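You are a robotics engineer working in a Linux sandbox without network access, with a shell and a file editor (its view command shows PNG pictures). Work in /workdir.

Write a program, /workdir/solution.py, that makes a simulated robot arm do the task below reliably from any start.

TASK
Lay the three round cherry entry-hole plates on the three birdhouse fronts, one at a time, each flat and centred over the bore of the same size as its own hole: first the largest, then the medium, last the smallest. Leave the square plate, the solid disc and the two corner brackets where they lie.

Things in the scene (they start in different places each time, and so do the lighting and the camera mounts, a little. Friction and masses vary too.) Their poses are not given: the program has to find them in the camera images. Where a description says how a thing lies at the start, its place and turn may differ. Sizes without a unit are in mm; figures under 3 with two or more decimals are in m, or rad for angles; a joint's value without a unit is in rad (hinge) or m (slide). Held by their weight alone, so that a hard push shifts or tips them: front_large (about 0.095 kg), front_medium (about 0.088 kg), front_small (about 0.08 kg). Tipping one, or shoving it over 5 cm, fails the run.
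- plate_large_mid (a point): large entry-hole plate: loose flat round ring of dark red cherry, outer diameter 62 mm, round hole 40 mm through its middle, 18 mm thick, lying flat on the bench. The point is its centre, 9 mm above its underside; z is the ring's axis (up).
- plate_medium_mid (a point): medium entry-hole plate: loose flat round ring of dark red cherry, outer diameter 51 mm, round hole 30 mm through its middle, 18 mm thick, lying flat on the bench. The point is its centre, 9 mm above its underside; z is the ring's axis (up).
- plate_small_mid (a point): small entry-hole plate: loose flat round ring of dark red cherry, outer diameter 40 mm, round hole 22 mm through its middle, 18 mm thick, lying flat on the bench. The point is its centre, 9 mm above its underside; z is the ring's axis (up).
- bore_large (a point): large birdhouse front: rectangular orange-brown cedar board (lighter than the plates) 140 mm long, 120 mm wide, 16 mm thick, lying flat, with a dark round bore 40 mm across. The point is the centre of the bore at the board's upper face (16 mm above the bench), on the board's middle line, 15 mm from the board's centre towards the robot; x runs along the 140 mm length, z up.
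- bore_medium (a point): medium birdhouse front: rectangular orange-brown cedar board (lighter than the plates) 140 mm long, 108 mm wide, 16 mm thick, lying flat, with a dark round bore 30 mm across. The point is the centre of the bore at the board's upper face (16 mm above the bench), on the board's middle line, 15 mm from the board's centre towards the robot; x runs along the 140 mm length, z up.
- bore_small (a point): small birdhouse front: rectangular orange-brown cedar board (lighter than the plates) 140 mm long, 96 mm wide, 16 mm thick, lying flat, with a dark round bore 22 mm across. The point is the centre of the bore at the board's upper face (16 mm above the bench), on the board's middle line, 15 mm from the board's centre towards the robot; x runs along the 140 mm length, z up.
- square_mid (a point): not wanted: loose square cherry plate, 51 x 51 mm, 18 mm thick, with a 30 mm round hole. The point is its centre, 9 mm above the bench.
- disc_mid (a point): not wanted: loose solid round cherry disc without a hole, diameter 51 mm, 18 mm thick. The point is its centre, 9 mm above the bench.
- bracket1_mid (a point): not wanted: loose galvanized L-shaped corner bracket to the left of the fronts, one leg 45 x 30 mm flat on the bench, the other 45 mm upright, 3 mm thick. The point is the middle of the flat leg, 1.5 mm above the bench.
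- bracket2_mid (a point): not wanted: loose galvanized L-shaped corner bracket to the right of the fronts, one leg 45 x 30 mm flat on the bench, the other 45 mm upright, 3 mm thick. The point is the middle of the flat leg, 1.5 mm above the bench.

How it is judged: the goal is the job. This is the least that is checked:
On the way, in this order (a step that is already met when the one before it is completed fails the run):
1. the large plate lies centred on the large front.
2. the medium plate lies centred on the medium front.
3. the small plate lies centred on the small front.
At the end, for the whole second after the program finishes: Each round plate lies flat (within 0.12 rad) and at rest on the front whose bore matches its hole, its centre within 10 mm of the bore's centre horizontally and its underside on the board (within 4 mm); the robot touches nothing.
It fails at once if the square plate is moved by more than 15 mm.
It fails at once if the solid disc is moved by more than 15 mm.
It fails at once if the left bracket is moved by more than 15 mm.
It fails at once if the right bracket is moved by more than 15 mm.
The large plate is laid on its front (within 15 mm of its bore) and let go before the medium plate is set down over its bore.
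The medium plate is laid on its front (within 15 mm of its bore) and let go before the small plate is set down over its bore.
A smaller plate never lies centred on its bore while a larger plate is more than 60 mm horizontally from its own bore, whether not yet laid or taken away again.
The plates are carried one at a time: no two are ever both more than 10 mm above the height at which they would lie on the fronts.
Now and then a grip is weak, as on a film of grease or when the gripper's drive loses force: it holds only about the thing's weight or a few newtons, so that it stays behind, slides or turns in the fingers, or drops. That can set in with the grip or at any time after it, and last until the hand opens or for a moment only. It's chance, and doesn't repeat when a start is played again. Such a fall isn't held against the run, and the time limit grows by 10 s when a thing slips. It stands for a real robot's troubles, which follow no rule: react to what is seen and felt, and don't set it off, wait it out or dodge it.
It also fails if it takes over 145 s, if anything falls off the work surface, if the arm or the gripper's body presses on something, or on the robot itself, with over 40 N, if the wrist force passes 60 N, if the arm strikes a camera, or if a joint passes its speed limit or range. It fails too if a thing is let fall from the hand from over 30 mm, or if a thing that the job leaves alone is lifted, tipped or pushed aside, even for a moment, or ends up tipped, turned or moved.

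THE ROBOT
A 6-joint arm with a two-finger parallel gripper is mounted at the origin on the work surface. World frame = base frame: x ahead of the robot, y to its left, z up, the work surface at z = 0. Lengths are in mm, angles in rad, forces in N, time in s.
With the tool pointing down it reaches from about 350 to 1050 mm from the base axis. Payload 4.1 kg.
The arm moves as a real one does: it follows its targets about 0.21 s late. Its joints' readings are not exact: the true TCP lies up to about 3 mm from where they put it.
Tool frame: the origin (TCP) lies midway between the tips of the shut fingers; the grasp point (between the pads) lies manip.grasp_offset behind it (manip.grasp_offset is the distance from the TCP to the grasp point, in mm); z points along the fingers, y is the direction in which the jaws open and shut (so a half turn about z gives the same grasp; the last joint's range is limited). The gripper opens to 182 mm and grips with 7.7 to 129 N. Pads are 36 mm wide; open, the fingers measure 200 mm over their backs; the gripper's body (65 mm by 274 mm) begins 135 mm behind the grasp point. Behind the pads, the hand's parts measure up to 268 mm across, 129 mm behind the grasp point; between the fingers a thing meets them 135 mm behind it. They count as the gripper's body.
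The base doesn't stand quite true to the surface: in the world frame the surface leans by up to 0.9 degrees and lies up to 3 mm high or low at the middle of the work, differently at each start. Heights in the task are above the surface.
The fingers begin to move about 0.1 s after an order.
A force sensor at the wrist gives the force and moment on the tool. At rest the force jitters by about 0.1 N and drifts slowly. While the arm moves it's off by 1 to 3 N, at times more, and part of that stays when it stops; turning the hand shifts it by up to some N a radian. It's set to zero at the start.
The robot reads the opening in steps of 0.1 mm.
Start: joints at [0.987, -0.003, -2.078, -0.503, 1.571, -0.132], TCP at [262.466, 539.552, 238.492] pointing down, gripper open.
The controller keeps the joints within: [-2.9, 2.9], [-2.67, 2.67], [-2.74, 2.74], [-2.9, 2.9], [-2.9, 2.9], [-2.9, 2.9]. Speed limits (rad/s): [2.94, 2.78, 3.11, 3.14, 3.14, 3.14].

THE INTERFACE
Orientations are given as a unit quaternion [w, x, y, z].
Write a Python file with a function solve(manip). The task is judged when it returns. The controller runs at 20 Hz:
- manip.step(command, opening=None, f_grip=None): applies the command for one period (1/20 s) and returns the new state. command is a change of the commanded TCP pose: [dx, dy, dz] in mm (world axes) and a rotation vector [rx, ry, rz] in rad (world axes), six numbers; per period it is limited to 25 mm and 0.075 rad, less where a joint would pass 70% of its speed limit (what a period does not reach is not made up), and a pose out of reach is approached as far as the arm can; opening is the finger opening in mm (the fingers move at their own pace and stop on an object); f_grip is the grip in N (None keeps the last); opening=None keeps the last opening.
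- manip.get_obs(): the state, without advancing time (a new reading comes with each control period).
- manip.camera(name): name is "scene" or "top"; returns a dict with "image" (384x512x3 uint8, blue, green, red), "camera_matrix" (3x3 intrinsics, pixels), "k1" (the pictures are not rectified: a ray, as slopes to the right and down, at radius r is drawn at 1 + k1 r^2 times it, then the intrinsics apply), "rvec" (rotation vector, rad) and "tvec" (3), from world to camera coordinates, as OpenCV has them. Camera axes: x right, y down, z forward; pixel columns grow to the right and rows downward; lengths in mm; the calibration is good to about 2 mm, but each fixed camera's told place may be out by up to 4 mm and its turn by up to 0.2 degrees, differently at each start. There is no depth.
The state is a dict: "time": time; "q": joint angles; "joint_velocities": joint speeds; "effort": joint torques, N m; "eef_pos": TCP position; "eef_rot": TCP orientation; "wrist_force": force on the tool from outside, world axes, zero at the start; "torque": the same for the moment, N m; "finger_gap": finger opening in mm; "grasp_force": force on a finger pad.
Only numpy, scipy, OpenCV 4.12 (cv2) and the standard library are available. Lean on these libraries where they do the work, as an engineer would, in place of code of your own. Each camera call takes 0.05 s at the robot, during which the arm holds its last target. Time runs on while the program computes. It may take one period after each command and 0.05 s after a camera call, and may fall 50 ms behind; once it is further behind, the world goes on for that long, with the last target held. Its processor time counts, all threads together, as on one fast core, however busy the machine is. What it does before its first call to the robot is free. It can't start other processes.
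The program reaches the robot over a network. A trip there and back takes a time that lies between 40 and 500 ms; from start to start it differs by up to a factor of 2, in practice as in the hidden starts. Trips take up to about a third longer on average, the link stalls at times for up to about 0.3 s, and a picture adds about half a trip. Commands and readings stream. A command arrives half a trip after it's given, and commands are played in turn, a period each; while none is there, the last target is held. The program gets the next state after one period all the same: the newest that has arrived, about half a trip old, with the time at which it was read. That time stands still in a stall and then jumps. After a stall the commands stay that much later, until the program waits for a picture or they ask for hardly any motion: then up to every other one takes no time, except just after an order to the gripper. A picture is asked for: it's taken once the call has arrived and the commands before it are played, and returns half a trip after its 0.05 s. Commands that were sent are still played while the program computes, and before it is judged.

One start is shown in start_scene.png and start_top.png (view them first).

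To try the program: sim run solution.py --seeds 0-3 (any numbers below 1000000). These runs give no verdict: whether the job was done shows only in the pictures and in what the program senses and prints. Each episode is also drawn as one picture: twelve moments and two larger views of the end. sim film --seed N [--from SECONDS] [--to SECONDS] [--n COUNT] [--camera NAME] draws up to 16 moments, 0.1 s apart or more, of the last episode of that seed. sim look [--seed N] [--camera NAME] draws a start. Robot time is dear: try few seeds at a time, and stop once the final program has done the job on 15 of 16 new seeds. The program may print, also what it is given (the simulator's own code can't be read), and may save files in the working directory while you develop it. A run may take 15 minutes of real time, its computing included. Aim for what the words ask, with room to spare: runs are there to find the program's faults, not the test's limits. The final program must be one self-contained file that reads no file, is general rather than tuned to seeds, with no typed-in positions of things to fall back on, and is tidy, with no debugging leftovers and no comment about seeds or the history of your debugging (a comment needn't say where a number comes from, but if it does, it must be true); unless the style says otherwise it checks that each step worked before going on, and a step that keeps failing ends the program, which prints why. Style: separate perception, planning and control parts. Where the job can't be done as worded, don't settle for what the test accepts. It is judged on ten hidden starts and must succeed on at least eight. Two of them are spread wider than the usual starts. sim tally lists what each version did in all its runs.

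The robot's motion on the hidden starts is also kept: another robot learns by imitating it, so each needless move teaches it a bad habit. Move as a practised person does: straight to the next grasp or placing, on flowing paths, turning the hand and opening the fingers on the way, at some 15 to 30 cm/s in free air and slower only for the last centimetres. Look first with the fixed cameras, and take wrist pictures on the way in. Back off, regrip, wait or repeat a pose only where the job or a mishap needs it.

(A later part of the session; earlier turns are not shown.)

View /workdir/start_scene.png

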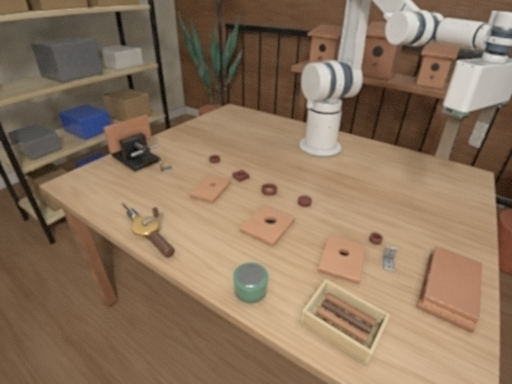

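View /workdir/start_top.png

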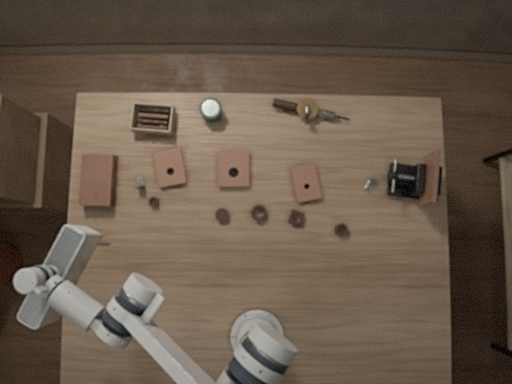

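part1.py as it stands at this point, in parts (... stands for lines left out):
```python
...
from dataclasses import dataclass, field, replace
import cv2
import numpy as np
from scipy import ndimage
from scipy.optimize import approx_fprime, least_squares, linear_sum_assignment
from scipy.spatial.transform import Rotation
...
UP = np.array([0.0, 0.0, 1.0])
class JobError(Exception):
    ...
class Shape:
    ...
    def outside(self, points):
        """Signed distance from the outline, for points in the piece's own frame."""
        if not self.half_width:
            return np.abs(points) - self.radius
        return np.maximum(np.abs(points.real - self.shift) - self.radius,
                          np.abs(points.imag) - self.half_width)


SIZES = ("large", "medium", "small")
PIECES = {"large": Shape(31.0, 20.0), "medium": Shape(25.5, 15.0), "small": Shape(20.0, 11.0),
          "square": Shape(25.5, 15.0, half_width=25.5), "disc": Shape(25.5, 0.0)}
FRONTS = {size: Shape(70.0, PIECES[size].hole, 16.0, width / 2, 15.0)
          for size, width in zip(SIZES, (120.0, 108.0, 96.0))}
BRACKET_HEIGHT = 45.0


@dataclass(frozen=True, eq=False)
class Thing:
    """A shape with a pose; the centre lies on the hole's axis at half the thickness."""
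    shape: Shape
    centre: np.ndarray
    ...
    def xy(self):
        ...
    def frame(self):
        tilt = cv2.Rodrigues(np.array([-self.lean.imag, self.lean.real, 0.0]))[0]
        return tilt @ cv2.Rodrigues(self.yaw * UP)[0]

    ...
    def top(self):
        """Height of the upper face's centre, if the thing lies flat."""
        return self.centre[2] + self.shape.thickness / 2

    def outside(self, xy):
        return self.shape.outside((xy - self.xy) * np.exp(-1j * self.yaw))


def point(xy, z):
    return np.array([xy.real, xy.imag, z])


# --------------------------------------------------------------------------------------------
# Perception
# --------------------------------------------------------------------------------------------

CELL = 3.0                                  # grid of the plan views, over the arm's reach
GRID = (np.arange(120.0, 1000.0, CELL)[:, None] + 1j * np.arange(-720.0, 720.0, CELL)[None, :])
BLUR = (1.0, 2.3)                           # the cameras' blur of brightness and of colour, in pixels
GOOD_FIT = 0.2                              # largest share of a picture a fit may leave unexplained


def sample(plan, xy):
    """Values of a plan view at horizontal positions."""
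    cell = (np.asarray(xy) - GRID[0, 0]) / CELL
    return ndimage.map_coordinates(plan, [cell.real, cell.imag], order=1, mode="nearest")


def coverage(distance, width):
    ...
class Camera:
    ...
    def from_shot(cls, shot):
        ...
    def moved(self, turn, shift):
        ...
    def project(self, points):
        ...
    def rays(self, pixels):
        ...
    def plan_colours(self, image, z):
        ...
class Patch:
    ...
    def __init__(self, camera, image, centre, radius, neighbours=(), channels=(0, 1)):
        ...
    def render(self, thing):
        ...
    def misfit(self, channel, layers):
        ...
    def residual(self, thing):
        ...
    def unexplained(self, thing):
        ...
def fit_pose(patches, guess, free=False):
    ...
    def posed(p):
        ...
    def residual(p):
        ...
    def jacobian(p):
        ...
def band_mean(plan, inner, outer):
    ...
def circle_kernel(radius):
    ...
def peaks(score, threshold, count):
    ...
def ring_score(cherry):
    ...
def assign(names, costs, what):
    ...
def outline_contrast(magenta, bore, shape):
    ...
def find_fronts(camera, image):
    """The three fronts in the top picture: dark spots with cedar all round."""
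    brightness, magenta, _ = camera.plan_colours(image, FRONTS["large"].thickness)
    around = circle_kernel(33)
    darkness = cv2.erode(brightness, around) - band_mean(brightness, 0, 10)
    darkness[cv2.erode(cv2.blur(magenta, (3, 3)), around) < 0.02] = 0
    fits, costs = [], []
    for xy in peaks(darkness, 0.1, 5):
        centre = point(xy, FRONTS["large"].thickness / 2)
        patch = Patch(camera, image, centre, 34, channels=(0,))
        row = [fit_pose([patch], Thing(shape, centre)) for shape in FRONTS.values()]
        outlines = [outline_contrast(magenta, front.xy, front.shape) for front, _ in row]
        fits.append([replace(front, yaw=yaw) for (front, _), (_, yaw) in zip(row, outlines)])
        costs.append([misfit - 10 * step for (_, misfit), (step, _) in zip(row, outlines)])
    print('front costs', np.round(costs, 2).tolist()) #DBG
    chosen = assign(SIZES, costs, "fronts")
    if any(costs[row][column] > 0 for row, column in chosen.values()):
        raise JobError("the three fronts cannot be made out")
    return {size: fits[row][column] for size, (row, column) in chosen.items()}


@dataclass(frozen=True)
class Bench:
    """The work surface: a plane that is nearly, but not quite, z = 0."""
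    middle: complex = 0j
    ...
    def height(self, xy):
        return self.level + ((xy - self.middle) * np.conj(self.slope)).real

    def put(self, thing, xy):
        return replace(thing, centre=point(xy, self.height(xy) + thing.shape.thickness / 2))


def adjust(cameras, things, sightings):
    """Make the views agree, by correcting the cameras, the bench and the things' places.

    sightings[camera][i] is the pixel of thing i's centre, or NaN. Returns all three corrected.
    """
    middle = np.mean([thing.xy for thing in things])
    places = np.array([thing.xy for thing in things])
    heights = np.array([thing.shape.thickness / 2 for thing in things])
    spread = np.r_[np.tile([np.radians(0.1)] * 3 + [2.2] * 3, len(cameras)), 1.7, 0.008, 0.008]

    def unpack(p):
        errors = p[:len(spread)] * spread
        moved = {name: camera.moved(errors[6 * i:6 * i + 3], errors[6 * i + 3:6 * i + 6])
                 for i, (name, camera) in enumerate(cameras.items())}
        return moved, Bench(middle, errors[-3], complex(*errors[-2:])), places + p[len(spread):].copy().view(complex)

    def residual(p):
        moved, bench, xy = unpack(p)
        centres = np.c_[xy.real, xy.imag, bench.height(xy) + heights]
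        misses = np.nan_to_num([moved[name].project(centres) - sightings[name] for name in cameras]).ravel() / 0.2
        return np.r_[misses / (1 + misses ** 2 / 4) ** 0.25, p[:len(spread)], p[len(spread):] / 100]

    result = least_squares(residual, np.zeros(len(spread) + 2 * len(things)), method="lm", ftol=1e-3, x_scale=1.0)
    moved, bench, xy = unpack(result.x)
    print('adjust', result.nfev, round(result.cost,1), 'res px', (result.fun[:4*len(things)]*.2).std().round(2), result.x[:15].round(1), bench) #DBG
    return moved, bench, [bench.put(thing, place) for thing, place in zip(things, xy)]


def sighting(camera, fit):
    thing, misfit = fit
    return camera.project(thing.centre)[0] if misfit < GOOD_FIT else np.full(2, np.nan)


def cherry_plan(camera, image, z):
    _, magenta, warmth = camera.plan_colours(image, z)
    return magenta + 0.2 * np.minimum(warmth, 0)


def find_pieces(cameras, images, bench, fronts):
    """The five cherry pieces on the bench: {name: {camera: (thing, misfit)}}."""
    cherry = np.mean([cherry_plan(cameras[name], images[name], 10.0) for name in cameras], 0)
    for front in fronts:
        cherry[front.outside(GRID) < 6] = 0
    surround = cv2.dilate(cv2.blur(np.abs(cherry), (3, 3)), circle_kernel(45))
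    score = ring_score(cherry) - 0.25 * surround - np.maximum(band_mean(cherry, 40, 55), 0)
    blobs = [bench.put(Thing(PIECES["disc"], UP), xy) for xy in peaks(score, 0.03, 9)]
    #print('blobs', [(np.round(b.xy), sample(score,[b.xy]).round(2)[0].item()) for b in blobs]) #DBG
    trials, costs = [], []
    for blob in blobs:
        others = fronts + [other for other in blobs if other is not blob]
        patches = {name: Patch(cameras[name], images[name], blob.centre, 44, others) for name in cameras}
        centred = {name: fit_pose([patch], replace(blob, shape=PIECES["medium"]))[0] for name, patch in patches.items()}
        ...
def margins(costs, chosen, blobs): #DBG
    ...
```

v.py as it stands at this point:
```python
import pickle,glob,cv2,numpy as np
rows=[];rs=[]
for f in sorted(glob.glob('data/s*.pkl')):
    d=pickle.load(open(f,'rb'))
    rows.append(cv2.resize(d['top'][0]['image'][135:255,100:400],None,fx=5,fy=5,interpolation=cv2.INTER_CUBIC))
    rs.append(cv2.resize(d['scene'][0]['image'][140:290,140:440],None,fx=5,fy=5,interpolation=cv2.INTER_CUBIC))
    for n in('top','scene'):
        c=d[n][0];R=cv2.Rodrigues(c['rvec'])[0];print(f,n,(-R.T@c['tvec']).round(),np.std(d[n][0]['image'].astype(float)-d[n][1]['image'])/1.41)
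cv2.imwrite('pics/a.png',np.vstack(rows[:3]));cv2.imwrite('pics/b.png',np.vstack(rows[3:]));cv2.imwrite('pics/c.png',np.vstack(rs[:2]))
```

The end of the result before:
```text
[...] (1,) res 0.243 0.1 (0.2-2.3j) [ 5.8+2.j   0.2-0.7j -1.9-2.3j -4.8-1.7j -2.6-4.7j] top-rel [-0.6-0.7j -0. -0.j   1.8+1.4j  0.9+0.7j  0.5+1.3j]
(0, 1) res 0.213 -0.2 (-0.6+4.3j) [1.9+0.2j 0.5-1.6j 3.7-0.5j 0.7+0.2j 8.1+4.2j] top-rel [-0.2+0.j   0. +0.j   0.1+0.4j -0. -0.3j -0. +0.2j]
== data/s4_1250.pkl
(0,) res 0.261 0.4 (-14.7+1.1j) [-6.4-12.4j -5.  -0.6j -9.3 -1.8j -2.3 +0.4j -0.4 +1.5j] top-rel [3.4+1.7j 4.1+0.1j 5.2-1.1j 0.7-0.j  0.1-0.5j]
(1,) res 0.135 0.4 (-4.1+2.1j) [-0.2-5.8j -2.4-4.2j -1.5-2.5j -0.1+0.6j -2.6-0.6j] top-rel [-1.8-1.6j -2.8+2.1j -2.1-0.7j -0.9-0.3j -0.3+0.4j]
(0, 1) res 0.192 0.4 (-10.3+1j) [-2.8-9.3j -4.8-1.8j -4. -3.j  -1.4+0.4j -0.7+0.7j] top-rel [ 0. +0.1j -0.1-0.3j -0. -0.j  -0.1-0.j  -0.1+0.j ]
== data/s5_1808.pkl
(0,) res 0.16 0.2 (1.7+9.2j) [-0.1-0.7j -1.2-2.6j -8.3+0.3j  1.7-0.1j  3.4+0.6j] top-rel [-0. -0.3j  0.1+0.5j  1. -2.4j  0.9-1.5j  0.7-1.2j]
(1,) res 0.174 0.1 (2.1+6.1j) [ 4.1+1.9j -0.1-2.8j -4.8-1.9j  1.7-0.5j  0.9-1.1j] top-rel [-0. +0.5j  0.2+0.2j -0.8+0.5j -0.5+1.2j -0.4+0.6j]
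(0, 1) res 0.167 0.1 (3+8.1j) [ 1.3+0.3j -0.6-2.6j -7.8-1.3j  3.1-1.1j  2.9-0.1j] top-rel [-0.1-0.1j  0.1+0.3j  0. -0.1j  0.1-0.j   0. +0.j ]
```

```bash
cd /workdir; python3 - <<'E'
s=open('part1.py').read()
a=s.index('def adjust('); b=s.index('def cherry_plan')
s=s[:a]+'''def adjust(cameras, things, sightings):
    """Make the views agree, by correcting the cameras, the bench and the things' places.

    sightings[camera][i] is the pixel of thing i's centre, or NaN. Returns all three corrected.
    """
    places = np.array([thing.xy for thing in things])
    heights = np.array([thing.shape.thickness / 2 for thing in things])
    noise = np.array([[0.15 if thing.shape.shift else 0.5] for thing in things])  # bores are the sharper
    spread = np.r_[np.tile([np.radians(0.1)] * 3 + [2.2] * 3, len(cameras)), 1.7, 0.006, 0.006]

    def unpack(p):
        errors, shifts = p[:len(spread)] * spread, p[len(spread):]
        moved = {name: camera.moved(errors[6 * i:6 * i + 3], errors[6 * i + 3:6 * i + 6])
                 for i, (name, camera) in enumerate(cameras.items())}
        bench = Bench(places.real.mean(), errors[-3], complex(*errors[-2:]))
        return moved, bench, places + shifts[::2] + 1j * shifts[1::2]

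    def residual(p):
        moved, bench, xy = unpack(p)
        centres = np.c_[xy.real, xy.imag, bench.height(xy) + heights]
        misses = np.nan_to_num([(moved[name].project(centres) - sightings[name]) / noise for name in cameras]).ravel()
        return np.r_[misses / (1 + misses ** 2 / 4) ** 0.25, p[:len(spread)], p[len(spread):] / 100]

    result = least_squares(residual, np.zeros(len(spread) + 2 * len(things)), method="lm", ftol=0.01, x_scale=1.0)
    moved, bench, xy = unpack(result.x)
    print('adjust', result.nfev, round(result.cost,1), result.x[:15].round(1), np.isnan(list(sightings.values())).sum()) #DBG
    return moved, bench, [bench.put(thing, place) for thing, place in zip(things, xy)]


def sighting(camera, fit):
    thing, misfit = fit
    return camera.project(thing.centre)[0] if misfit < GOOD_FIT else np.full(2, np.nan)


def sight_bore(camera, image, front):
    """The pixel of a front's bore, which the camera's errors may put 25 mm from where it should be."""
    offsets = CELL * (np.arange(-9, 10)[:, None] + 1j * np.arange(-9, 10)).ravel()
    near = front.xy + offsets[np.abs(offsets) < 27]
    spots = near[:, None] + 0.6 * front.shape.hole * np.r_[0, np.exp(1j * np.arange(6) * np.pi / 3)]
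    pixels = camera.project(np.stack([spots.real, spots.imag, np.full(spots.shape, front.top)], -1))
    brightness = ndimage.map_coordinates(image[..., 1], pixels.T[::-1], float, order=1, mode="nearest")
    guess = replace(front, centre=point(near[brightness.reshape(spots.shape).mean(1).argmin()], front.centre[2]))
    patch = Patch(camera, image, point(guess.xy, front.top), front.shape.hole + 14, channels=(0,))
    return sighting(camera, fit_pose([patch], guess))


'''+s[b:]
s=s.replace('middle: complex = 0j','middle: float = 0.0         # how far ahead of the robot the work is')
open('part1.py','w').write(s)
E
cat > part2.py <<'E'


def find_clutter(camera, image, bench, known):
    """Heights above the bench to allow for all that is neither bench nor a known thing.

    The small patches are the brackets; the large ones are tools and stock, of unknown height.
    """
    brightness, magenta, warmth = camera.plan_colours(image, bench.level)
    grey = cv2.blur(warmth, (41, 41)) - warmth > 0.07
    other = (np.abs(magenta) > 0.05) | (grey & (warmth < -0.07)) | (warmth < -0.25) | (brightness < -1.0)
    for thing in known:
        other &= thing.outside(GRID) > 14
    other = cv2.morphologyEx(other.astype(np.uint8), cv2.MORPH_OPEN, np.ones((3, 3), np.uint8))
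    _, labels, stats, _ = cv2.connectedComponentsWithStats(other)
    heights = np.where(stats[:, cv2.CC_STAT_AREA] * CELL ** 2 > 4500, CLUTTER_HEIGHT, BRACKET_HEIGHT)
    return (heights[labels] * other).astype(np.float32)


class Scene:
    """What is known of the bench, kept up to date from the fixed cameras."""

    def __init__(self, manip):
        self.manip = manip
        shots = {name: manip.camera(name) for name in ("top", "scene")}
        images = {name: shot["image"] for name, shot in shots.items()}
        told = {name: Camera.from_shot(shot) for name, shot in shots.items()}

        fronts = find_fronts(told["top"], images["top"])
        fronts = [fronts[size] for size in SIZES]
        sightings = {name: [sight_bore(told[name], images[name], front) for front in fronts] for name in told}
        cameras, bench, fronts = adjust(told, fronts, sightings)
        pieces = find_pieces(cameras, images, bench, fronts)
        for name in told:
            sightings[name] += [sighting(cameras[name], fit[name]) for fit in pieces.values()]
        self.cameras, self.bench, things = adjust(told, fronts + [fit["top"][0] for fit in pieces.values()], sightings)
        self.fronts = dict(zip(SIZES, things))
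        self.pieces = dict(zip(pieces, things[len(SIZES):]))
        self.clutter = find_clutter(self.cameras["top"], images["top"], self.bench, things)
        self.first_image = images["top"]

    def others(self, size):
        return list(self.fronts.values()) + [thing for name, thing in self.pieces.items() if name != size]

    def heights(self, without=None):
        """A plan of how high the bench and all on it reach, leaving one plate out."""
        heights = self.bench.height(GRID) + self.clutter
        for thing in self.others(without):
            heights = np.where(thing.outside(GRID) < 0, np.maximum(heights, thing.top), heights)
        return heights

    def seat(self, size):
        """A plate as it is meant to lie."""
        front = self.fronts[size]
        return Thing(PIECES[size], point(front.xy, front.top + PIECES[size].thickness / 2))

    def patch(self, name, image, size, guess):
        return Patch(self.cameras[name], image, guess.centre, guess.shape.radius + 16, self.others(size))

    def glance(self, size, name):
        """A plate that was just laid, as one camera sees it, or None if it is not clearly there."""
        seat = self.seat(size)
        plate, misfit = fit_pose([self.patch(name, self.manip.camera(name)["image"], size, seat)], seat)
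        print('glance', size, name, np.round(plate.xy - seat.xy, 1), round(misfit, 3)) #DBG
        return plate if misfit < GOOD_FIT else None

    def search(self, size):
        """Find a plate anew, wherever and however it lies. Returns whether it was found."""
        images = {name: self.manip.camera(name)["image"] for name in self.cameras}
        top = self.cameras["top"]
        arrived = cherry_plan(top, images["top"], 20.0) - cherry_plan(top, self.first_image, 20.0)
        for name, thing in self.pieces.items():
            if name != size:
                arrived[thing.outside(GRID) < 4] = 0
        places = list(peaks(ring_score(arrived), 0.02, 3))
        if all(abs(xy - self.pieces[size].xy) > 10 for xy in places):
            places.append(self.pieces[size].xy)
        plate, misfit = min((self.fit_resting(images, size, xy) for xy in places), key=lambda fit: fit[1])
        print('search', size, np.round(places), plate.centre.round(1), np.round(plate.lean, 2), round(misfit, 3)) #DBG
        if misfit > LOOSE_FIT:
            return False
        self.pieces[size] = plate
        for name in SIZES:                  # it may have knocked another plate as it fell
            other = self.pieces[name]
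            if name != size and abs(other.xy - plate.xy) < 100:
                other, misfit = fit_pose([self.patch(view, images[view], name, other) for view in images], other)
                if misfit < GOOD_FIT:
                    self.pieces[name] = other
        return True

    def fit_resting(self, images, size, xy):
        """The pose of a plate near xy: flat on some level, or else leaning or standing on its rim."""
        shape, ground = PIECES[size], self.bench.height(xy)
        levels = [ground] + [thing.top for thing in self.others(size) if thing.outside(xy) < 5]
        area = Thing(replace(shape, radius=shape.radius + 8), point(xy, (ground + max(levels)) / 2 + 14))
        patches = [self.patch(name, images[name], size, area) for name in images]
        flat = min((fit_pose(patches, Thing(shape, point(xy, level + shape.thickness / 2))) for level in levels),
                   key=lambda fit: fit[1])
        if flat[1] > 0.7:
            return flat
        guesses = [Thing(shape, point(flat[0].xy, level + rest_height(shape, angle)), lean=angle * np.exp(1j * heading))
                   for level in levels for angle in (0.4, np.pi / 2) for heading in np.arange(8) * np.pi / 4]
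        guesses.sort(key=lambda guess: sum(patch.unexplained(guess) for patch in patches))
        plate, misfit = min((fit_pose(patches, guess, free=True) for guess in guesses[:2]), key=lambda fit: fit[1])
        print('  rest', np.round(xy), flat[0].centre.round(1), round(flat[1],3), plate.centre.round(1), np.round(plate.lean,2), round(misfit,3)) #DBG
        return (plate, misfit) if abs(plate.lean) > 0.2 and misfit < 0.75 * flat[1] else flat


# --------------------------------------------------------------------------------------------
# Planning
# --------------------------------------------------------------------------------------------

PERIOD = 0.05
TIP_HEIGHT = 8.0            # of the fingertips over a plate's underside: more than the errors in height
PAD_HALF_WIDTH, FINGER_THICKNESS = 18.0, 9.0
BODY_HALF_LENGTH, BODY_HALF_WIDTH, BODY_HEIGHT = 137.0, 33.0, 140.0
NEAREST_REACH = 370.0
MOST_LEAN = 0.7
TOP_SPEED, ACCELERATION, TURN_SPEED = 280.0, 800.0, 1.1


@dataclass(frozen=True, eq=False)
class Pose:
    """The TCP's place; yaw is the direction in which the jaws open, lean as for a Thing."""
    position: np.ndarray
    yaw: float
    lean: complex = 0j

    @property
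    def xy(self):
        return complex(*self.position[:2])

    @property
    def row(self):
        return np.r_[self.position, self.yaw, self.lean.real, self.lean.imag]

    @classmethod
    def from_row(cls, row):
        return cls(row[:3], row[3], complex(*row[4:]))

    @property
    def frame(self):
        """Columns: along the jaws' travel, across the pads, and from the tips up the fingers."""
        return frame_of(self.yaw, self.lean)


def wrist_allows(xy, yaw):
    """Whether the last joint stays well within its range; it is at zero with the jaws across the arm."""
    return np.abs(yaw + np.pi / 2 - np.angle(xy)) < 2.3


def distance_field(mask):
    """A plan of the distance to the masked cells, negative inside them."""
    outside, inside = (cv2.distanceTransform(m.astype(np.uint8), cv2.DIST_L2, 3) for m in (~mask, mask))
    return np.clip(CELL * np.where(mask, 0.5 - inside, outside - 0.5), -100.0, 100.0)


def rectangle(start, end, half_width):
    return (np.linspace(start, end, 6)[:, None] + 1j * np.linspace(-half_width, half_width, 7)).ravel()


def finger_prints(radius, play):
    """Points covering both fingers' ends and the way they close, the jaws opening along the real axis."""
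    finger = rectangle(radius + 3, radius + play + FINGER_THICKNESS, PAD_HALF_WIDTH)
    return np.r_[finger, -finger]


def crowding(scene, blocked, centres, yaws, radius, play):
    """The cost of having the fingers near blocked cells and the body over clutter, and the fingers' room."""
    turn = np.exp(1j * yaws)[:, None]
    room = sample(blocked, centres[:, None] + finger_prints(radius, play) * turn).min(1)
    body = rectangle(-BODY_HALF_LENGTH - 15, BODY_HALF_LENGTH + 15, BODY_HALF_WIDTH + 15)
    over = sample(scene.clutter, centres[:, None] + body * turn) > BRACKET_HEIGHT
    return np.maximum(14 - room, 0) ** 2 / 25 + 10 * over.mean(1), room


def plan_grip(scene, size, hand):
    """The pose and opening for taking a plate across its rim: clear of its neighbours, with little turning."""
    plate = scene.pieces[size]
    lean = plate.lean * min(1.0, MOST_LEAN / (abs(plate.lean) + 1e-9))
    axis = frame_of(0.0, lean)[:, 2]
    tips = plate.centre + (TIP_HEIGHT - plate.shape.thickness / 2) * axis
    middle = complex(*tips[:2])
    tip_plane = tips[2] - ((GRID - middle) * complex(*axis[:2]).conjugate()).real / axis[2]
    blocked = distance_field(scene.heights(without=size) > tip_plane - 3)

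    turns, offsets = (a.ravel() for a in np.meshgrid(np.radians(np.arange(-180, 180, 5)), [0, -4, 4, -8, 8]))
    yaws = hand.yaw + turns
    centres = middle + offsets * 1j * np.exp(1j * yaws)
    options = []
    for play in (13.0, 10.0, 7.0):
        cost, room = crowding(scene, blocked, centres, yaws, plate.shape.radius, play)
        cost += 0.4 * np.abs(turns) + np.abs(offsets) / 6 + (14 - play) ** 2 / 25
        cost += 30 * np.abs((lean * np.exp(-1j * yaws)).real)
        cost[~(wrist_allows(middle, yaws) & wrist_allows(scene.fronts[size].xy, yaws))] = np.inf
        best = cost.argmin()
        options.append((cost[best], room[best], play, yaws[best], offsets[best]))
    _, room, play, yaw, offset = min(options)
    print('grip', size, plate.centre.round(1), np.round(min(options), 2)) #DBG
    if room < -2 and not lean:
        raise JobError(f"there is no room for the fingers beside the {size} plate")
    return Pose(tips + offset * frame_of(yaw, lean)[:, 1], yaw, lean), 2 * (plate.shape.radius + play)


def plan_laying(scene, size, grip):
    """The upright pose that sets a plate taken at this grip on its bore; the hand turns only if it must."""
    plate, front = scene.pieces[size], scene.fronts[size]
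    held = (plate.centre - grip.position) @ grip.frame      # the jaws centre it, so held[0] goes
    turns = np.radians(np.arange(-90, 95, 5))
    yaws = grip.yaw + turns
    centres = front.xy - held[1] * 1j * np.exp(1j * yaws)
    blocked = distance_field(scene.heights(without=size) > front.top + TIP_HEIGHT - 3)
    cost = crowding(scene, blocked, centres, yaws, plate.shape.radius, RELEASE_PLAY)[0] + np.abs(turns)
    best = np.where(wrist_allows(front.xy, yaws), cost, np.inf).argmin()
    height = front.top + rest_height(plate.shape, abs(plate.lean - grip.lean)) - held[2] - SEATING
    return Pose(point(centres[best], height), yaws[best])


def hides(hand, camera, xy):
    """Whether the arm, taken as a chain of balls, would come between a camera and a plate at xy."""
    jaws, inward = hand.frame[:, 0], -point(hand.xy / abs(hand.xy), 0.0)
    wrist, elbow = hand.position + 430 * UP, point(0.15 * hand.xy, 1050.0)
    balls = [(hand.position + z * UP + side * jaws, 22) for z in (10, 45, 80, 115) for side in (-40, 40)]
    balls += [(hand.position + z * UP + side * jaws, 50) for z in (175, 235, 295) for side in (-105, -35, 35, 105)]
    balls += [(hand.position + 360 * UP, 60), (wrist, 70), (wrist + 100 * inward, 90)]
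    balls += [(centre, 130) for centre in np.linspace(wrist + 200 * inward, elbow, 5)]
    target = point(xy, 25.0)
    ray = (camera.origin - target) / np.linalg.norm(camera.origin - target)
    centres, radii = map(np.array, zip(*balls))
    return bool(np.any(np.linalg.norm(np.cross(centres - target, ray), axis=1) < radii + 30))


def plan_viewpoint(scene, hand, names, places):
    """The nearest raised pose from which the named cameras see these places, or None."""
    steps = np.r_[0, np.outer(np.arange(40, 480, 40), np.exp(1j * np.arange(16) * np.pi / 8)).ravel()]
    for xy in hand.xy + steps:
        pose = Pose(point(xy, scene.bench.level + CLUTTER_HEIGHT + 20), hand.yaw)
        if (NEAREST_REACH + 30 < abs(xy) < 850 and abs(np.angle(xy)) < 1.1 and wrist_allows(xy, hand.yaw)
                and not any(hides(pose, scene.cameras[name], place) for name in names for place in places)):
            return pose
    return None


def bezier(start, corner, end):
    t = np.linspace(0, 1, 40)[:, None]
    return (1 - t) ** 2 * start + 2 * t * (1 - t) * corner + t ** 2 * end


def plan_path(heights, start, goal, hang=0.0):
    """Rows of poses, one a period, that rise, cross and come down in one curve; also the first row clear
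    of the start's surroundings. hang is how far a carried plate reaches below the fingertips."""
    def highest(places, reach):
        around = np.r_[0, np.outer(np.arange(9, reach, 9), np.exp(1j * np.arange(32) * np.pi / 16)).ravel()]
        return sample(heights, np.add.outer(places, around)).max() + hang

    span = abs(goal.xy - start.xy)
    ends = []
    for pose in (start, goal):
        near = highest(pose.xy, 70) + 3
        ends.append(pose.position[2] if pose.position[2] > near + 30 else max(near, pose.position[2] + 12))
    low = [end > pose.position[2] for end, pose in zip(ends, (start, goal))]
    cruise = max([highest(np.linspace(start.xy, goal.xy, 40), 60) + 20] + [z + 30 for z, l in zip(ends, low) if l])
    leave, arrive = point(start.xy, ends[0]), point(goal.xy, ends[1])
    first, last = (point(pose.xy, max(cruise, z)) for pose, z in zip((start, goal), ends))
    bend = (last - first) * min(0.5, 90 / (span + 1e-6))
    arch = np.vstack([bezier(leave, first, first + bend), np.linspace(first + bend, last - bend, 40),
                      bezier(last - bend, last, arrive)])

    share = np.r_[0, np.cumsum(np.linalg.norm(np.diff(arch, axis=0), axis=1) + 1e-6)]
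    share /= share[-1]
    reach = np.linalg.norm(arch[:, :2], axis=1)
    across = np.linalg.norm(arch[:, :2] - leave[:2], axis=1) / (span + 1e-6)
    bow = max(min(NEAREST_REACH, reach[0], reach[-1]) - reach.min(), 0.0) * np.sin(np.pi * across)
    arch[:, :2] *= (1 + bow / reach)[:, None]
    attitude = start.row[3:] + np.outer(share ** 2 * (3 - 2 * share), goal.row[3:] - start.row[3:])
    rows = timed(np.vstack([start.row, np.hstack([arch, attitude]), goal.row]), gently=low[1])
    return rows, int(np.argmax(rows[:, 2] >= ends[0] - 0.5))


def timed(rows, gently):
    """Resample a path once a period, within the limits of speed and acceleration."""
    scale = np.r_[1, 1, 1, [TOP_SPEED / TURN_SPEED / 2] * 3]
    length = np.r_[0, np.cumsum(np.linalg.norm(np.diff(rows * scale, axis=0), axis=1) + 1e-6)]
    s = np.linspace(0, length[-1], max(int(length[-1]), 8))
    step = s[1]
    rows = resample(rows, length, s)
    tangent = ndimage.uniform_filter1d(np.gradient(rows, step, axis=0), 7, axis=0)
    curvature = np.linalg.norm(np.gradient(tangent[:, :3], step, axis=0), axis=1)
    speed = np.minimum(TOP_SPEED, np.sqrt(1.5 * ACCELERATION / (curvature + 1e-6)))
    speed = np.minimum(speed, TURN_SPEED / (np.linalg.norm(tangent[:, 3:], axis=1) + 1e-6))
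    if gently:
        speed = np.minimum(speed, 20 + 5 * (s[-1] - s))
    speed[[0, -1]] = 0
    gain = 2 * ACCELERATION * s
    squared = np.minimum(np.minimum.accumulate(speed ** 2 - gain) + gain,
                         np.minimum.accumulate((speed ** 2 + gain)[::-1])[::-1] - gain)
    speed = np.sqrt(np.maximum(squared, 1e-6))
    times = np.r_[0, np.cumsum(2 * step / (speed[1:] + speed[:-1]))]
    return resample(rows, times, np.arange(1, times[-1] / PERIOD + 1) * PERIOD)


def resample(rows, given, wanted):
    return np.column_stack([np.interp(wanted, given, column) for column in rows.T])


# --------------------------------------------------------------------------------------------
# Control
# --------------------------------------------------------------------------------------------

GRIP_FORCE = 12.0           # light, so that a plate that meets its board early slides in the fingers
RELEASE_PLAY = 8.0
SEATING = 0.5               # how far a plate is sent below the height at which it should touch
BUMP_FORCE = 15.0
GAP_TOLERANCE = 3.0


class Arm:
    """Streams poses and finger orders. Poses are in the cameras' frame; bias takes them to the arm's."""

    def __init__(self, manip):
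        self.manip = manip
        self.state = manip.get_obs()
        tool = Rotation.from_quat(self.state["eef_rot"], scalar_first=True).as_matrix()
        self.sent = Pose(np.array(self.state["eef_pos"], float), np.arctan2(tool[1, 1], tool[0, 1]))
        self.bias = np.zeros(3)

    @property
    def pose(self):
        return replace(self.sent, position=self.sent.position - self.bias)

    @property
    def gap(self):
        return self.state["finger_gap"]

    def step(self, pose, opening=None):
        pose = replace(pose, position=pose.position + self.bias)
        turn = Rotation.from_matrix(pose.frame @ self.sent.frame.T).as_rotvec()
        self.state = self.manip.step(np.r_[pose.position - self.sent.position, turn], opening, GRIP_FORCE)
        self.sent = pose

    def follow(self, path, opening=None, trouble=lambda: False):
        """Play a path, setting the opening once clear. Brakes and returns False if trouble() arises."""
        rows, clear = path
        for i, row in enumerate(rows):
            self.step(Pose.from_row(row), opening if i >= clear else None)
            if trouble():
                for row in resample(rows, np.arange(len(rows)), i + np.cumsum([0.75, 0.5, 0.25])):
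                    self.step(Pose.from_row(row))
                return False
        return True

    def bump_guard(self):
        """A test for whether the hand has been pushed upward since now."""
        resting = self.state["wrist_force"][2]
        return lambda: self.state["wrist_force"][2] - resting > BUMP_FORCE

    def hold(self, periods, opening=None):
        for _ in range(periods):
            self.step(self.pose, opening)

    def wait(self, done, patience=3.0):
        for _ in range(int(patience / PERIOD)):
            if done():
                return True
            self.hold(1)
        return False

    def start_closing(self):
        self.hold(2)                        # the arm lags its target by more than the fingers do
        self.hold(1, opening=0.0)

    def has_gripped(self, width):
        """Wait for the closing fingers to stop, and tell whether they did so on something this wide."""
        readings = {}

        def settled():
            readings[self.state["time"]] = self.gap
            recent = list(readings.values())[-3:]
            pressing = self.state["grasp_force"] > GRIP_FORCE / 2
            still = len(recent) == 3 and np.ptp(recent) < 0.3
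            return self.gap < width - GAP_TOLERANCE or (self.gap < width + GAP_TOLERANCE and (pressing or still))

        return self.wait(settled) and abs(self.gap - width) < GAP_TOLERANCE

    def release(self, width):
        self.hold(3)                        # let the arm arrive first
        self.hold(1, opening=width + 2 * RELEASE_PLAY)
        if not self.wait(lambda: self.gap > width + 2):
            raise JobError("the fingers do not open")


# --------------------------------------------------------------------------------------------
# The job
# --------------------------------------------------------------------------------------------

CENTRED = 6.0               # a plate further than this from its bore is laid again
ATTEMPTS = 5


class Job:
    def __init__(self, manip):
        self.arm = Arm(manip)
        self.home = self.arm.pose
        self.scene = Scene(manip)
        self.attempts = dict.fromkeys(SIZES, 0)
        self.unchecked = None               # (size, jaw direction) of a plate let go but not yet seen

    def run(self):
        while True:
            waiting = [size for size in SIZES if not self.is_laid(size)]
            if waiting:
                self.lay(waiting[0])
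            elif not self.unchecked:
                return
            else:
                self.step_aside(["scene"], [self.scene.fronts[self.unchecked[0]].xy])
                self.check_last()

    def is_laid(self, size):
        plate, seat = self.scene.pieces[size], self.scene.seat(size)
        return not plate.lean and np.linalg.norm(plate.centre - seat.centre) < CENTRED

    def lay(self, size):
        """One attempt at a plate. After a mishap the plate is looked for, ready for the next attempt."""
        arm, scene = self.arm, self.scene
        self.attempts[size] += 1
        if self.attempts[size] > ATTEMPTS:
            raise JobError(f"the {size} plate is still not laid after {ATTEMPTS} attempts")
        width = 2 * PIECES[size].radius
        grip, opening = plan_grip(scene, size, arm.pose)
        if self.unchecked and not self.clear_views(grip):
            self.step_aside(["scene"], [scene.fronts[self.unchecked[0]].xy])
            if not self.check_last():
                return

        if not arm.follow(plan_path(scene.heights(), arm.pose, grip), opening, arm.bump_guard()):
            return self.recover(size, "the fingers met something on the way down")
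        arm.start_closing()
        if self.unchecked and not self.check_last(let_go=opening):
            return None
        if not arm.has_gripped(width):
            self.let_go(opening)
            return self.recover(size, "the fingers did not close on its rim")

        def lost():
            return arm.gap < width - GAP_TOLERANCE

        bumped = arm.bump_guard()
        laying = plan_laying(scene, size, arm.pose)
        hang = laying.position[2] - scene.fronts[size].top
        arm.follow(plan_path(scene.heights(without=size), arm.pose, laying, hang), trouble=lambda: lost() or bumped())
        if lost():
            return self.recover(size, "it slipped from the fingers")
        if np.linalg.norm(arm.pose.position - laying.position) > 15:
            raise JobError(f"the {size} plate met something on its way")
        arm.release(width)
        scene.pieces[size] = scene.seat(size)
        self.unchecked = (size, laying.frame[:, 0])
        return None

    def let_go(self, opening):
        self.arm.hold(6, opening)
        self.arm.wait(lambda: self.arm.gap > opening - 4)

    def clear_views(self, hand):
        """The cameras that see the last plate laid, with the hand at this pose."""
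        place = self.scene.fronts[self.unchecked[0]].xy
        return [name for name, camera in self.scene.cameras.items() if not hides(hand, camera, place)]

    def check_last(self, let_go=None):
        """See that the last plate lies centred, and learn the arm's bias from what it is off by."""
        size, jaws = self.unchecked
        for name in self.clear_views(self.arm.pose):
            plate = self.scene.glance(size, name)
            if plate and np.linalg.norm(plate.centre - self.scene.seat(size).centre) < CENTRED:
                self.scene.pieces[size] = plate
                at_a_glance = True
                break
        else:
            at_a_glance = False
            if let_go:
                self.let_go(let_go)
            self.recover(size, "it is not seen centred on its bore")
        self.unchecked = None
        miss = self.scene.pieces[size].centre - self.scene.seat(size).centre
        if np.linalg.norm(miss) < 15:
            self.arm.bias -= 0.7 * (miss @ jaws) * jaws
        return at_a_glance

    def step_aside(self, names, places):
        self.move_to(plan_viewpoint(self.scene, self.arm.pose, names, places) or self.home)

    def move_to(self, pose, opening=None):
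        self.arm.follow(plan_path(self.scene.heights(), self.arm.pose, pose), opening)
        self.arm.hold(3)

    def recover(self, size, reason):
        """Get out of the cameras' way and find the plate again."""
        print(f"Looking for the {size} plate: {reason}.")
        hand = Rotation
        here = complex(*(self.arm.state["eef_pos"] - self.arm.bias)[:2])
        self.step_aside(list(self.scene.cameras), [here, self.scene.pieces[size].xy])
        if not self.scene.search(size):
            self.move_to(self.home)
            if not self.scene.search(size):
                raise JobError(f"the {size} plate cannot be found")


def solve(manip):
    try:
        Job(manip).run()
        print("All three plates lie centred on their fronts.")
    except JobError as error:
        print(f"Stopped: {error}.")
E
python3 - <<'E'
s=open('part1.py').read()
s=s.replace('''        tilt = cv2.Rodrigues(np.array([-self.lean.imag, self.lean.real, 0.0]))[0]
        return tilt @ cv2.Rodrigues(self.yaw * UP)[0]
''','''        return frame_of(self.yaw, self.lean)
''').replace('''def point(xy, z):
    return np.array([xy.real, xy.imag, z])
''','''def point(xy, z):
    return np.array([xy.real, xy.imag, z])


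def frame_of(yaw, lean):
    return cv2.Rodrigues(point(1j * lean, 0.0))[0] @ cv2.Rodrigues(yaw * UP)[0]


def rest_height(shape, angle):
    """How high a round plate's centre is over its lowest point when it leans by this angle."""
    return shape.radius * abs(np.sin(angle)) + shape.thickness / 2 * abs(np.cos(angle))
''').replace('BRACKET_HEIGHT = 45.0','BRACKET_HEIGHT = 45.0\nCLUTTER_HEIGHT = 100.0      # allowed for the tools and stock round the work').replace("a fit may leave unexplained\n","a fit may leave unexplained\nLOOSE_FIT = 0.35                            # the same for a plate that fell and may lie anyhow\n")
open('dev.py','w').write(s+open('part2.py').read().replace('        hand = Rotation\n',''))
E
cat > t8.py <<'E'
from dev import *
import pickle,glob,time
class M:
    def __init__(s,d): s.d=d
    def camera(s,n): return s.d[n][0]
    def get_obs(s): return s.d['obs']
rows=[]
for f in sorted(glob.glob('data/s*.pkl')):
    d=pickle.load(open(f,'rb')); t=time.process_time(); J=Job(M(d)); S=J.scene; print(f,time.process_time()-t,S.bench)
    im=cv2.cvtColor(np.clip(S.heights()*2+30,0,255).astype(np.uint8),cv2.COLOR_GRAY2BGR); im=cv2.resize(im,None,fx=2,fy=2,interpolation=0)
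    px=lambda xy:(int((xy-GRID[0,0]).imag/1.5),int((xy-GRID[0,0]).real/1.5))
    h=J.arm.pose
    for s in SIZES:
        t=time.process_time();g,o=plan_grip(S,s,h); p1,_=plan_path(S.heights(),h,g); t1=time.process_time(); l=plan_laying(S,s,g); p2,_=plan_path(S.heights(s),g,l,8); 
        print('   ',round(t1-t,3),round(time.process_time()-t1,3),len(p1)*.05,len(p2)*.05,p1[:,2].max().round(),p2[:,2].max().round(),[n for n in S.cameras if not hides(g,S.cameras[n],h.xy)])
        for p in np.vstack([p1,p2]): cv2.circle(im,px(complex(*p[:2])),1,(0,255,0))
        for P,pl in((g,o/2-PIECES[s].radius),(l,8)):
            for q in P.xy+finger_prints(PIECES[s].radius,pl)*np.exp(1j*P.yaw): cv2.circle(im,px(q),1,(0,0,255))
        h=l; S.pieces[s]=S.seat(s)
    rows.append(im[::-1,::-1])
cv2.imwrite('pics/a.png',np.vstack([np.hstack(rows[i:i+2]) for i in (0,2,4)]))
c=S.cameras
E
OMP_NUM_THREADS=1 python3 t8.py | grep -v -e ^front -e ^margins
```

View /workdir/pics/a.png

```text
adjust 11 7.2 [ 0.6 -1.7  0.1 -1.4 -0.5 -0.8 -0.1  0.9 -0.3  1.4  0.5 -0.4  0.9  0.1
  1.1] 0
adjust 8 8.5 [ 0.5 -1.7  0.2 -1.3 -0.4 -0.7 -0.   0.8 -0.4  1.3  0.5 -0.5  0.9  0.5
  1.3] 0
data/s0_891.pkl 1.2046676120000002 Bench(middle=np.float64(539.9942234025953), level=np.float64(1.5748402411292102), slope=(0.003249445074723009+0.007783807064733024j))
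grip large [463.6 -81.2   9.7] [ 0.04 32.67 13.   -0.45  0.  ]
    0.065 0.047 3.1 1.6500000000000001 238.0 66.0 ['top', 'scene']
grip medium [447.8 360.   13.1] [ 4.0e-02  1.0e+02  1.3e+01 -4.5e-01  0.0e+00]
    0.06 0.048 3.0500000000000003 1.6500000000000001 67.0 69.0 ['top', 'scene']
grip small [537.6 188.   12. ] [ 0.17 13.28 13.   -0.71  0.  ]
    0.056 0.061 1.3 1.35 71.0 68.0 ['scene']
adjust 8 7.2 [ 1.2  0.   0.7  0.2 -1.  -0.9  0.1 -1.   0.1 -0.2  1.   1.6 -0.6  0.3
  0.1] 0
adjust 6 8.2 [ 1.2  0.1  0.6  0.2 -1.  -0.8  0.1 -0.9  0.2 -0.2  1.   1.5 -0.6 -0.2
  0.1] 0
data/s1_1248.pkl 1.1265714839999998 Bench(middle=np.float64(493.60532066457716), level=np.float64(-0.9539575840832649), slope=(-0.0014683789989129844+0.0008833297263113594j))
grip large [454.  455.4   8.5] [ 4.000e-02  6.781e+01  1.300e+01 -4.500e-01  0.000e+00]
    0.049 0.037 1.7000000000000002 2.6 237.0 64.0 []
grip medium [ 425.  -320.8    7.9] [ 4.000e-02  6.206e+01  1.300e+01 -4.500e-01  0.000e+00]
    0.047 0.035 2.0500000000000003 3.1500000000000004 66.0 65.0 ['top', 'scene']
grip small [421.5  50.4   8.2] [ 0.04 29.45 13.   -0.45  0.  ]
    0.045 0.033 1.9500000000000002 1.8 66.0 64.0 ['top', 'scene']
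adjust 5 7.2 [-0.1 -0.8  0.4 -0.5  0.1 -1.   0.5 -0.4 -0.6  0.5 -0.1  1.5 -0.5 -0.3
 -0.5] 0
adjust 7 10.7 [-0.2 -0.8  0.2 -0.5  0.1 -0.9  0.6 -0.7 -0.4  0.5 -0.1  1.6 -0.5  0.5
 -0.2] 0
data/s2_1247.pkl 1.005461162 Bench(middle=np.float64(519.4775053421238), level=np.float64(-0.8255155832995938), slope=(0.0028815263577207386-0.001469592054010419j))
grip large [540.5  51.6   8.2] [ 0.04 36.   13.   -0.45  0.  ]
    0.043 0.025 2.8000000000000003 1.35 237.0 65.0 ['top', 'scene']
grip medium [ 396.9 -336.8    8.3] [ 4.0e-02  1.0e+02  1.3e+01 -4.5e-01  0.0e+00]
    0.041 0.025 2.0 3.2 67.0 64.0 ['top', 'scene']
grip small [ 519.1 -194.3    8.5] [ 0.04 35.08 13.   -0.45  0.  ]
    0.041 0.025 2.6500000000000004 1.4000000000000001 66.0 65.0 ['top', 'scene']
adjust 5 9.4 [-0.  -1.5 -0.3 -1.2  0.2 -1.3  0.8  0.2 -0.3  1.2 -0.2  1.4 -0.1 -1.3
  1.3] 0
adjust 6 14.2 [-0.  -1.5 -0.4 -1.2  0.2 -1.2  0.8 -0.1 -0.2  1.2 -0.2  1.3 -0.1 -0.1
  1.5] 0
data/s3_1246.pkl 1.1098828520000001 Bench(middle=np.float64(483.8311848406524), level=np.float64(-0.14871101456850214), slope=(-0.0008763256290537695+0.009113546586356793j))
grip large [503.8 113.6   9.9] [ 4.000e-02  6.575e+01  1.300e+01 -4.500e-01  0.000e+00]
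    0.064 0.033 2.5500000000000003 1.6500000000000001 237.0 64.0 ['top', 'scene']
grip medium [498.7  -3.3   8.8] [ 0.04 20.2  13.   -0.45  0.  ]
    0.046 0.034 1.3 2.1 66.0 69.0 ['scene']
grip small [ 456.3 -237.7    6.7] [ 4.000e-02  5.366e+01  1.300e+01 -4.500e-01  0.000e+00]
    0.045 0.036 3.0 2.0500000000000003 70.0 65.0 ['top', 'scene']
adjust 6 1.4 [ 0.1 -0.3 -0.4 -0.2  0.1 -0.1 -0.   0.2  0.3  0.2 -0.1 -0.1  0.1 -0.2
  0.6] 0
adjust 5 4.2 [ 0.1 -0.2 -0.5 -0.2  0.1 -0.  -0.1  0.4  0.4  0.2 -0.1 -0.2  0.2 -0.7
  0.5] 0
data/s4_1250.pkl 1.049907095 Bench(middle=np.float64(530.6927916870636), level=np.float64(0.2629567386401231), slope=(-0.0044387939155180415+0.0032263436995666537j))
grip large [532.3 193.6   9.9] [ 4.00e-02  6.66e+01  1.30e+01 -4.50e-01  0.00e+00]
    0.052 0.039 2.4000000000000004 2.6500000000000004 237.0 64.0 ['top', 'scene']
grip medium [428.2   1.6   9.7] [ 4.0e-02  1.0e+02  1.3e+01 -4.5e-01  0.0e+00]
    0.068 0.037 2.2 2.15 66.0 67.0 ['top', 'scene']
grip small [445.1 400.1  10.9] [ 4.000e-02  4.592e+01  1.300e+01 -4.500e-01  0.000e+00]
    0.047 0.034 1.4000000000000001 2.3000000000000003 68.0 65.0 ['scene']
adjust 5 1.1 [ 0.3 -0.2 -0.  -0.1 -0.2 -0.3  0.2 -0.2  0.2  0.1  0.2  0.3 -0.   0.4
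  1. ] 0
adjust 5 3.4 [ 0.3 -0.2 -0.3 -0.1 -0.2 -0.2  0.3 -0.1  0.4  0.1  0.2  0.3 -0.   0.2
  1.2] 0
data/s5_1808.pkl 1.0763432909999997 Bench(middle=np.float64(484.21429240172006), level=np.float64(-0.042658033291773624), slope=(0.001480262183209616+0.007110607759173397j))
grip large [ 348.4 -373.7    6.1] [ 4.0e-02  1.0e+02  1.3e+01 -4.5e-01  0.0e+00]
    0.049 0.036 4.05 2.0500000000000003 238.0 64.0 ['top', 'scene']
grip medium [433.1 444.6  12. ] [ 4.000e-02  7.835e+01  1.300e+01 -4.500e-01  0.000e+00]
    0.051 0.035 3.25 2.3000000000000003 66.0 66.0 ['top', 'scene']
grip small [ 448.6 -158.4    7.8] [ 4.000e-02  9.357e+01  1.300e+01 -4.500e-01  0.000e+00]
    0.051 0.037 1.6 2.35 67.0 67.0 ['top', 'scene']
```

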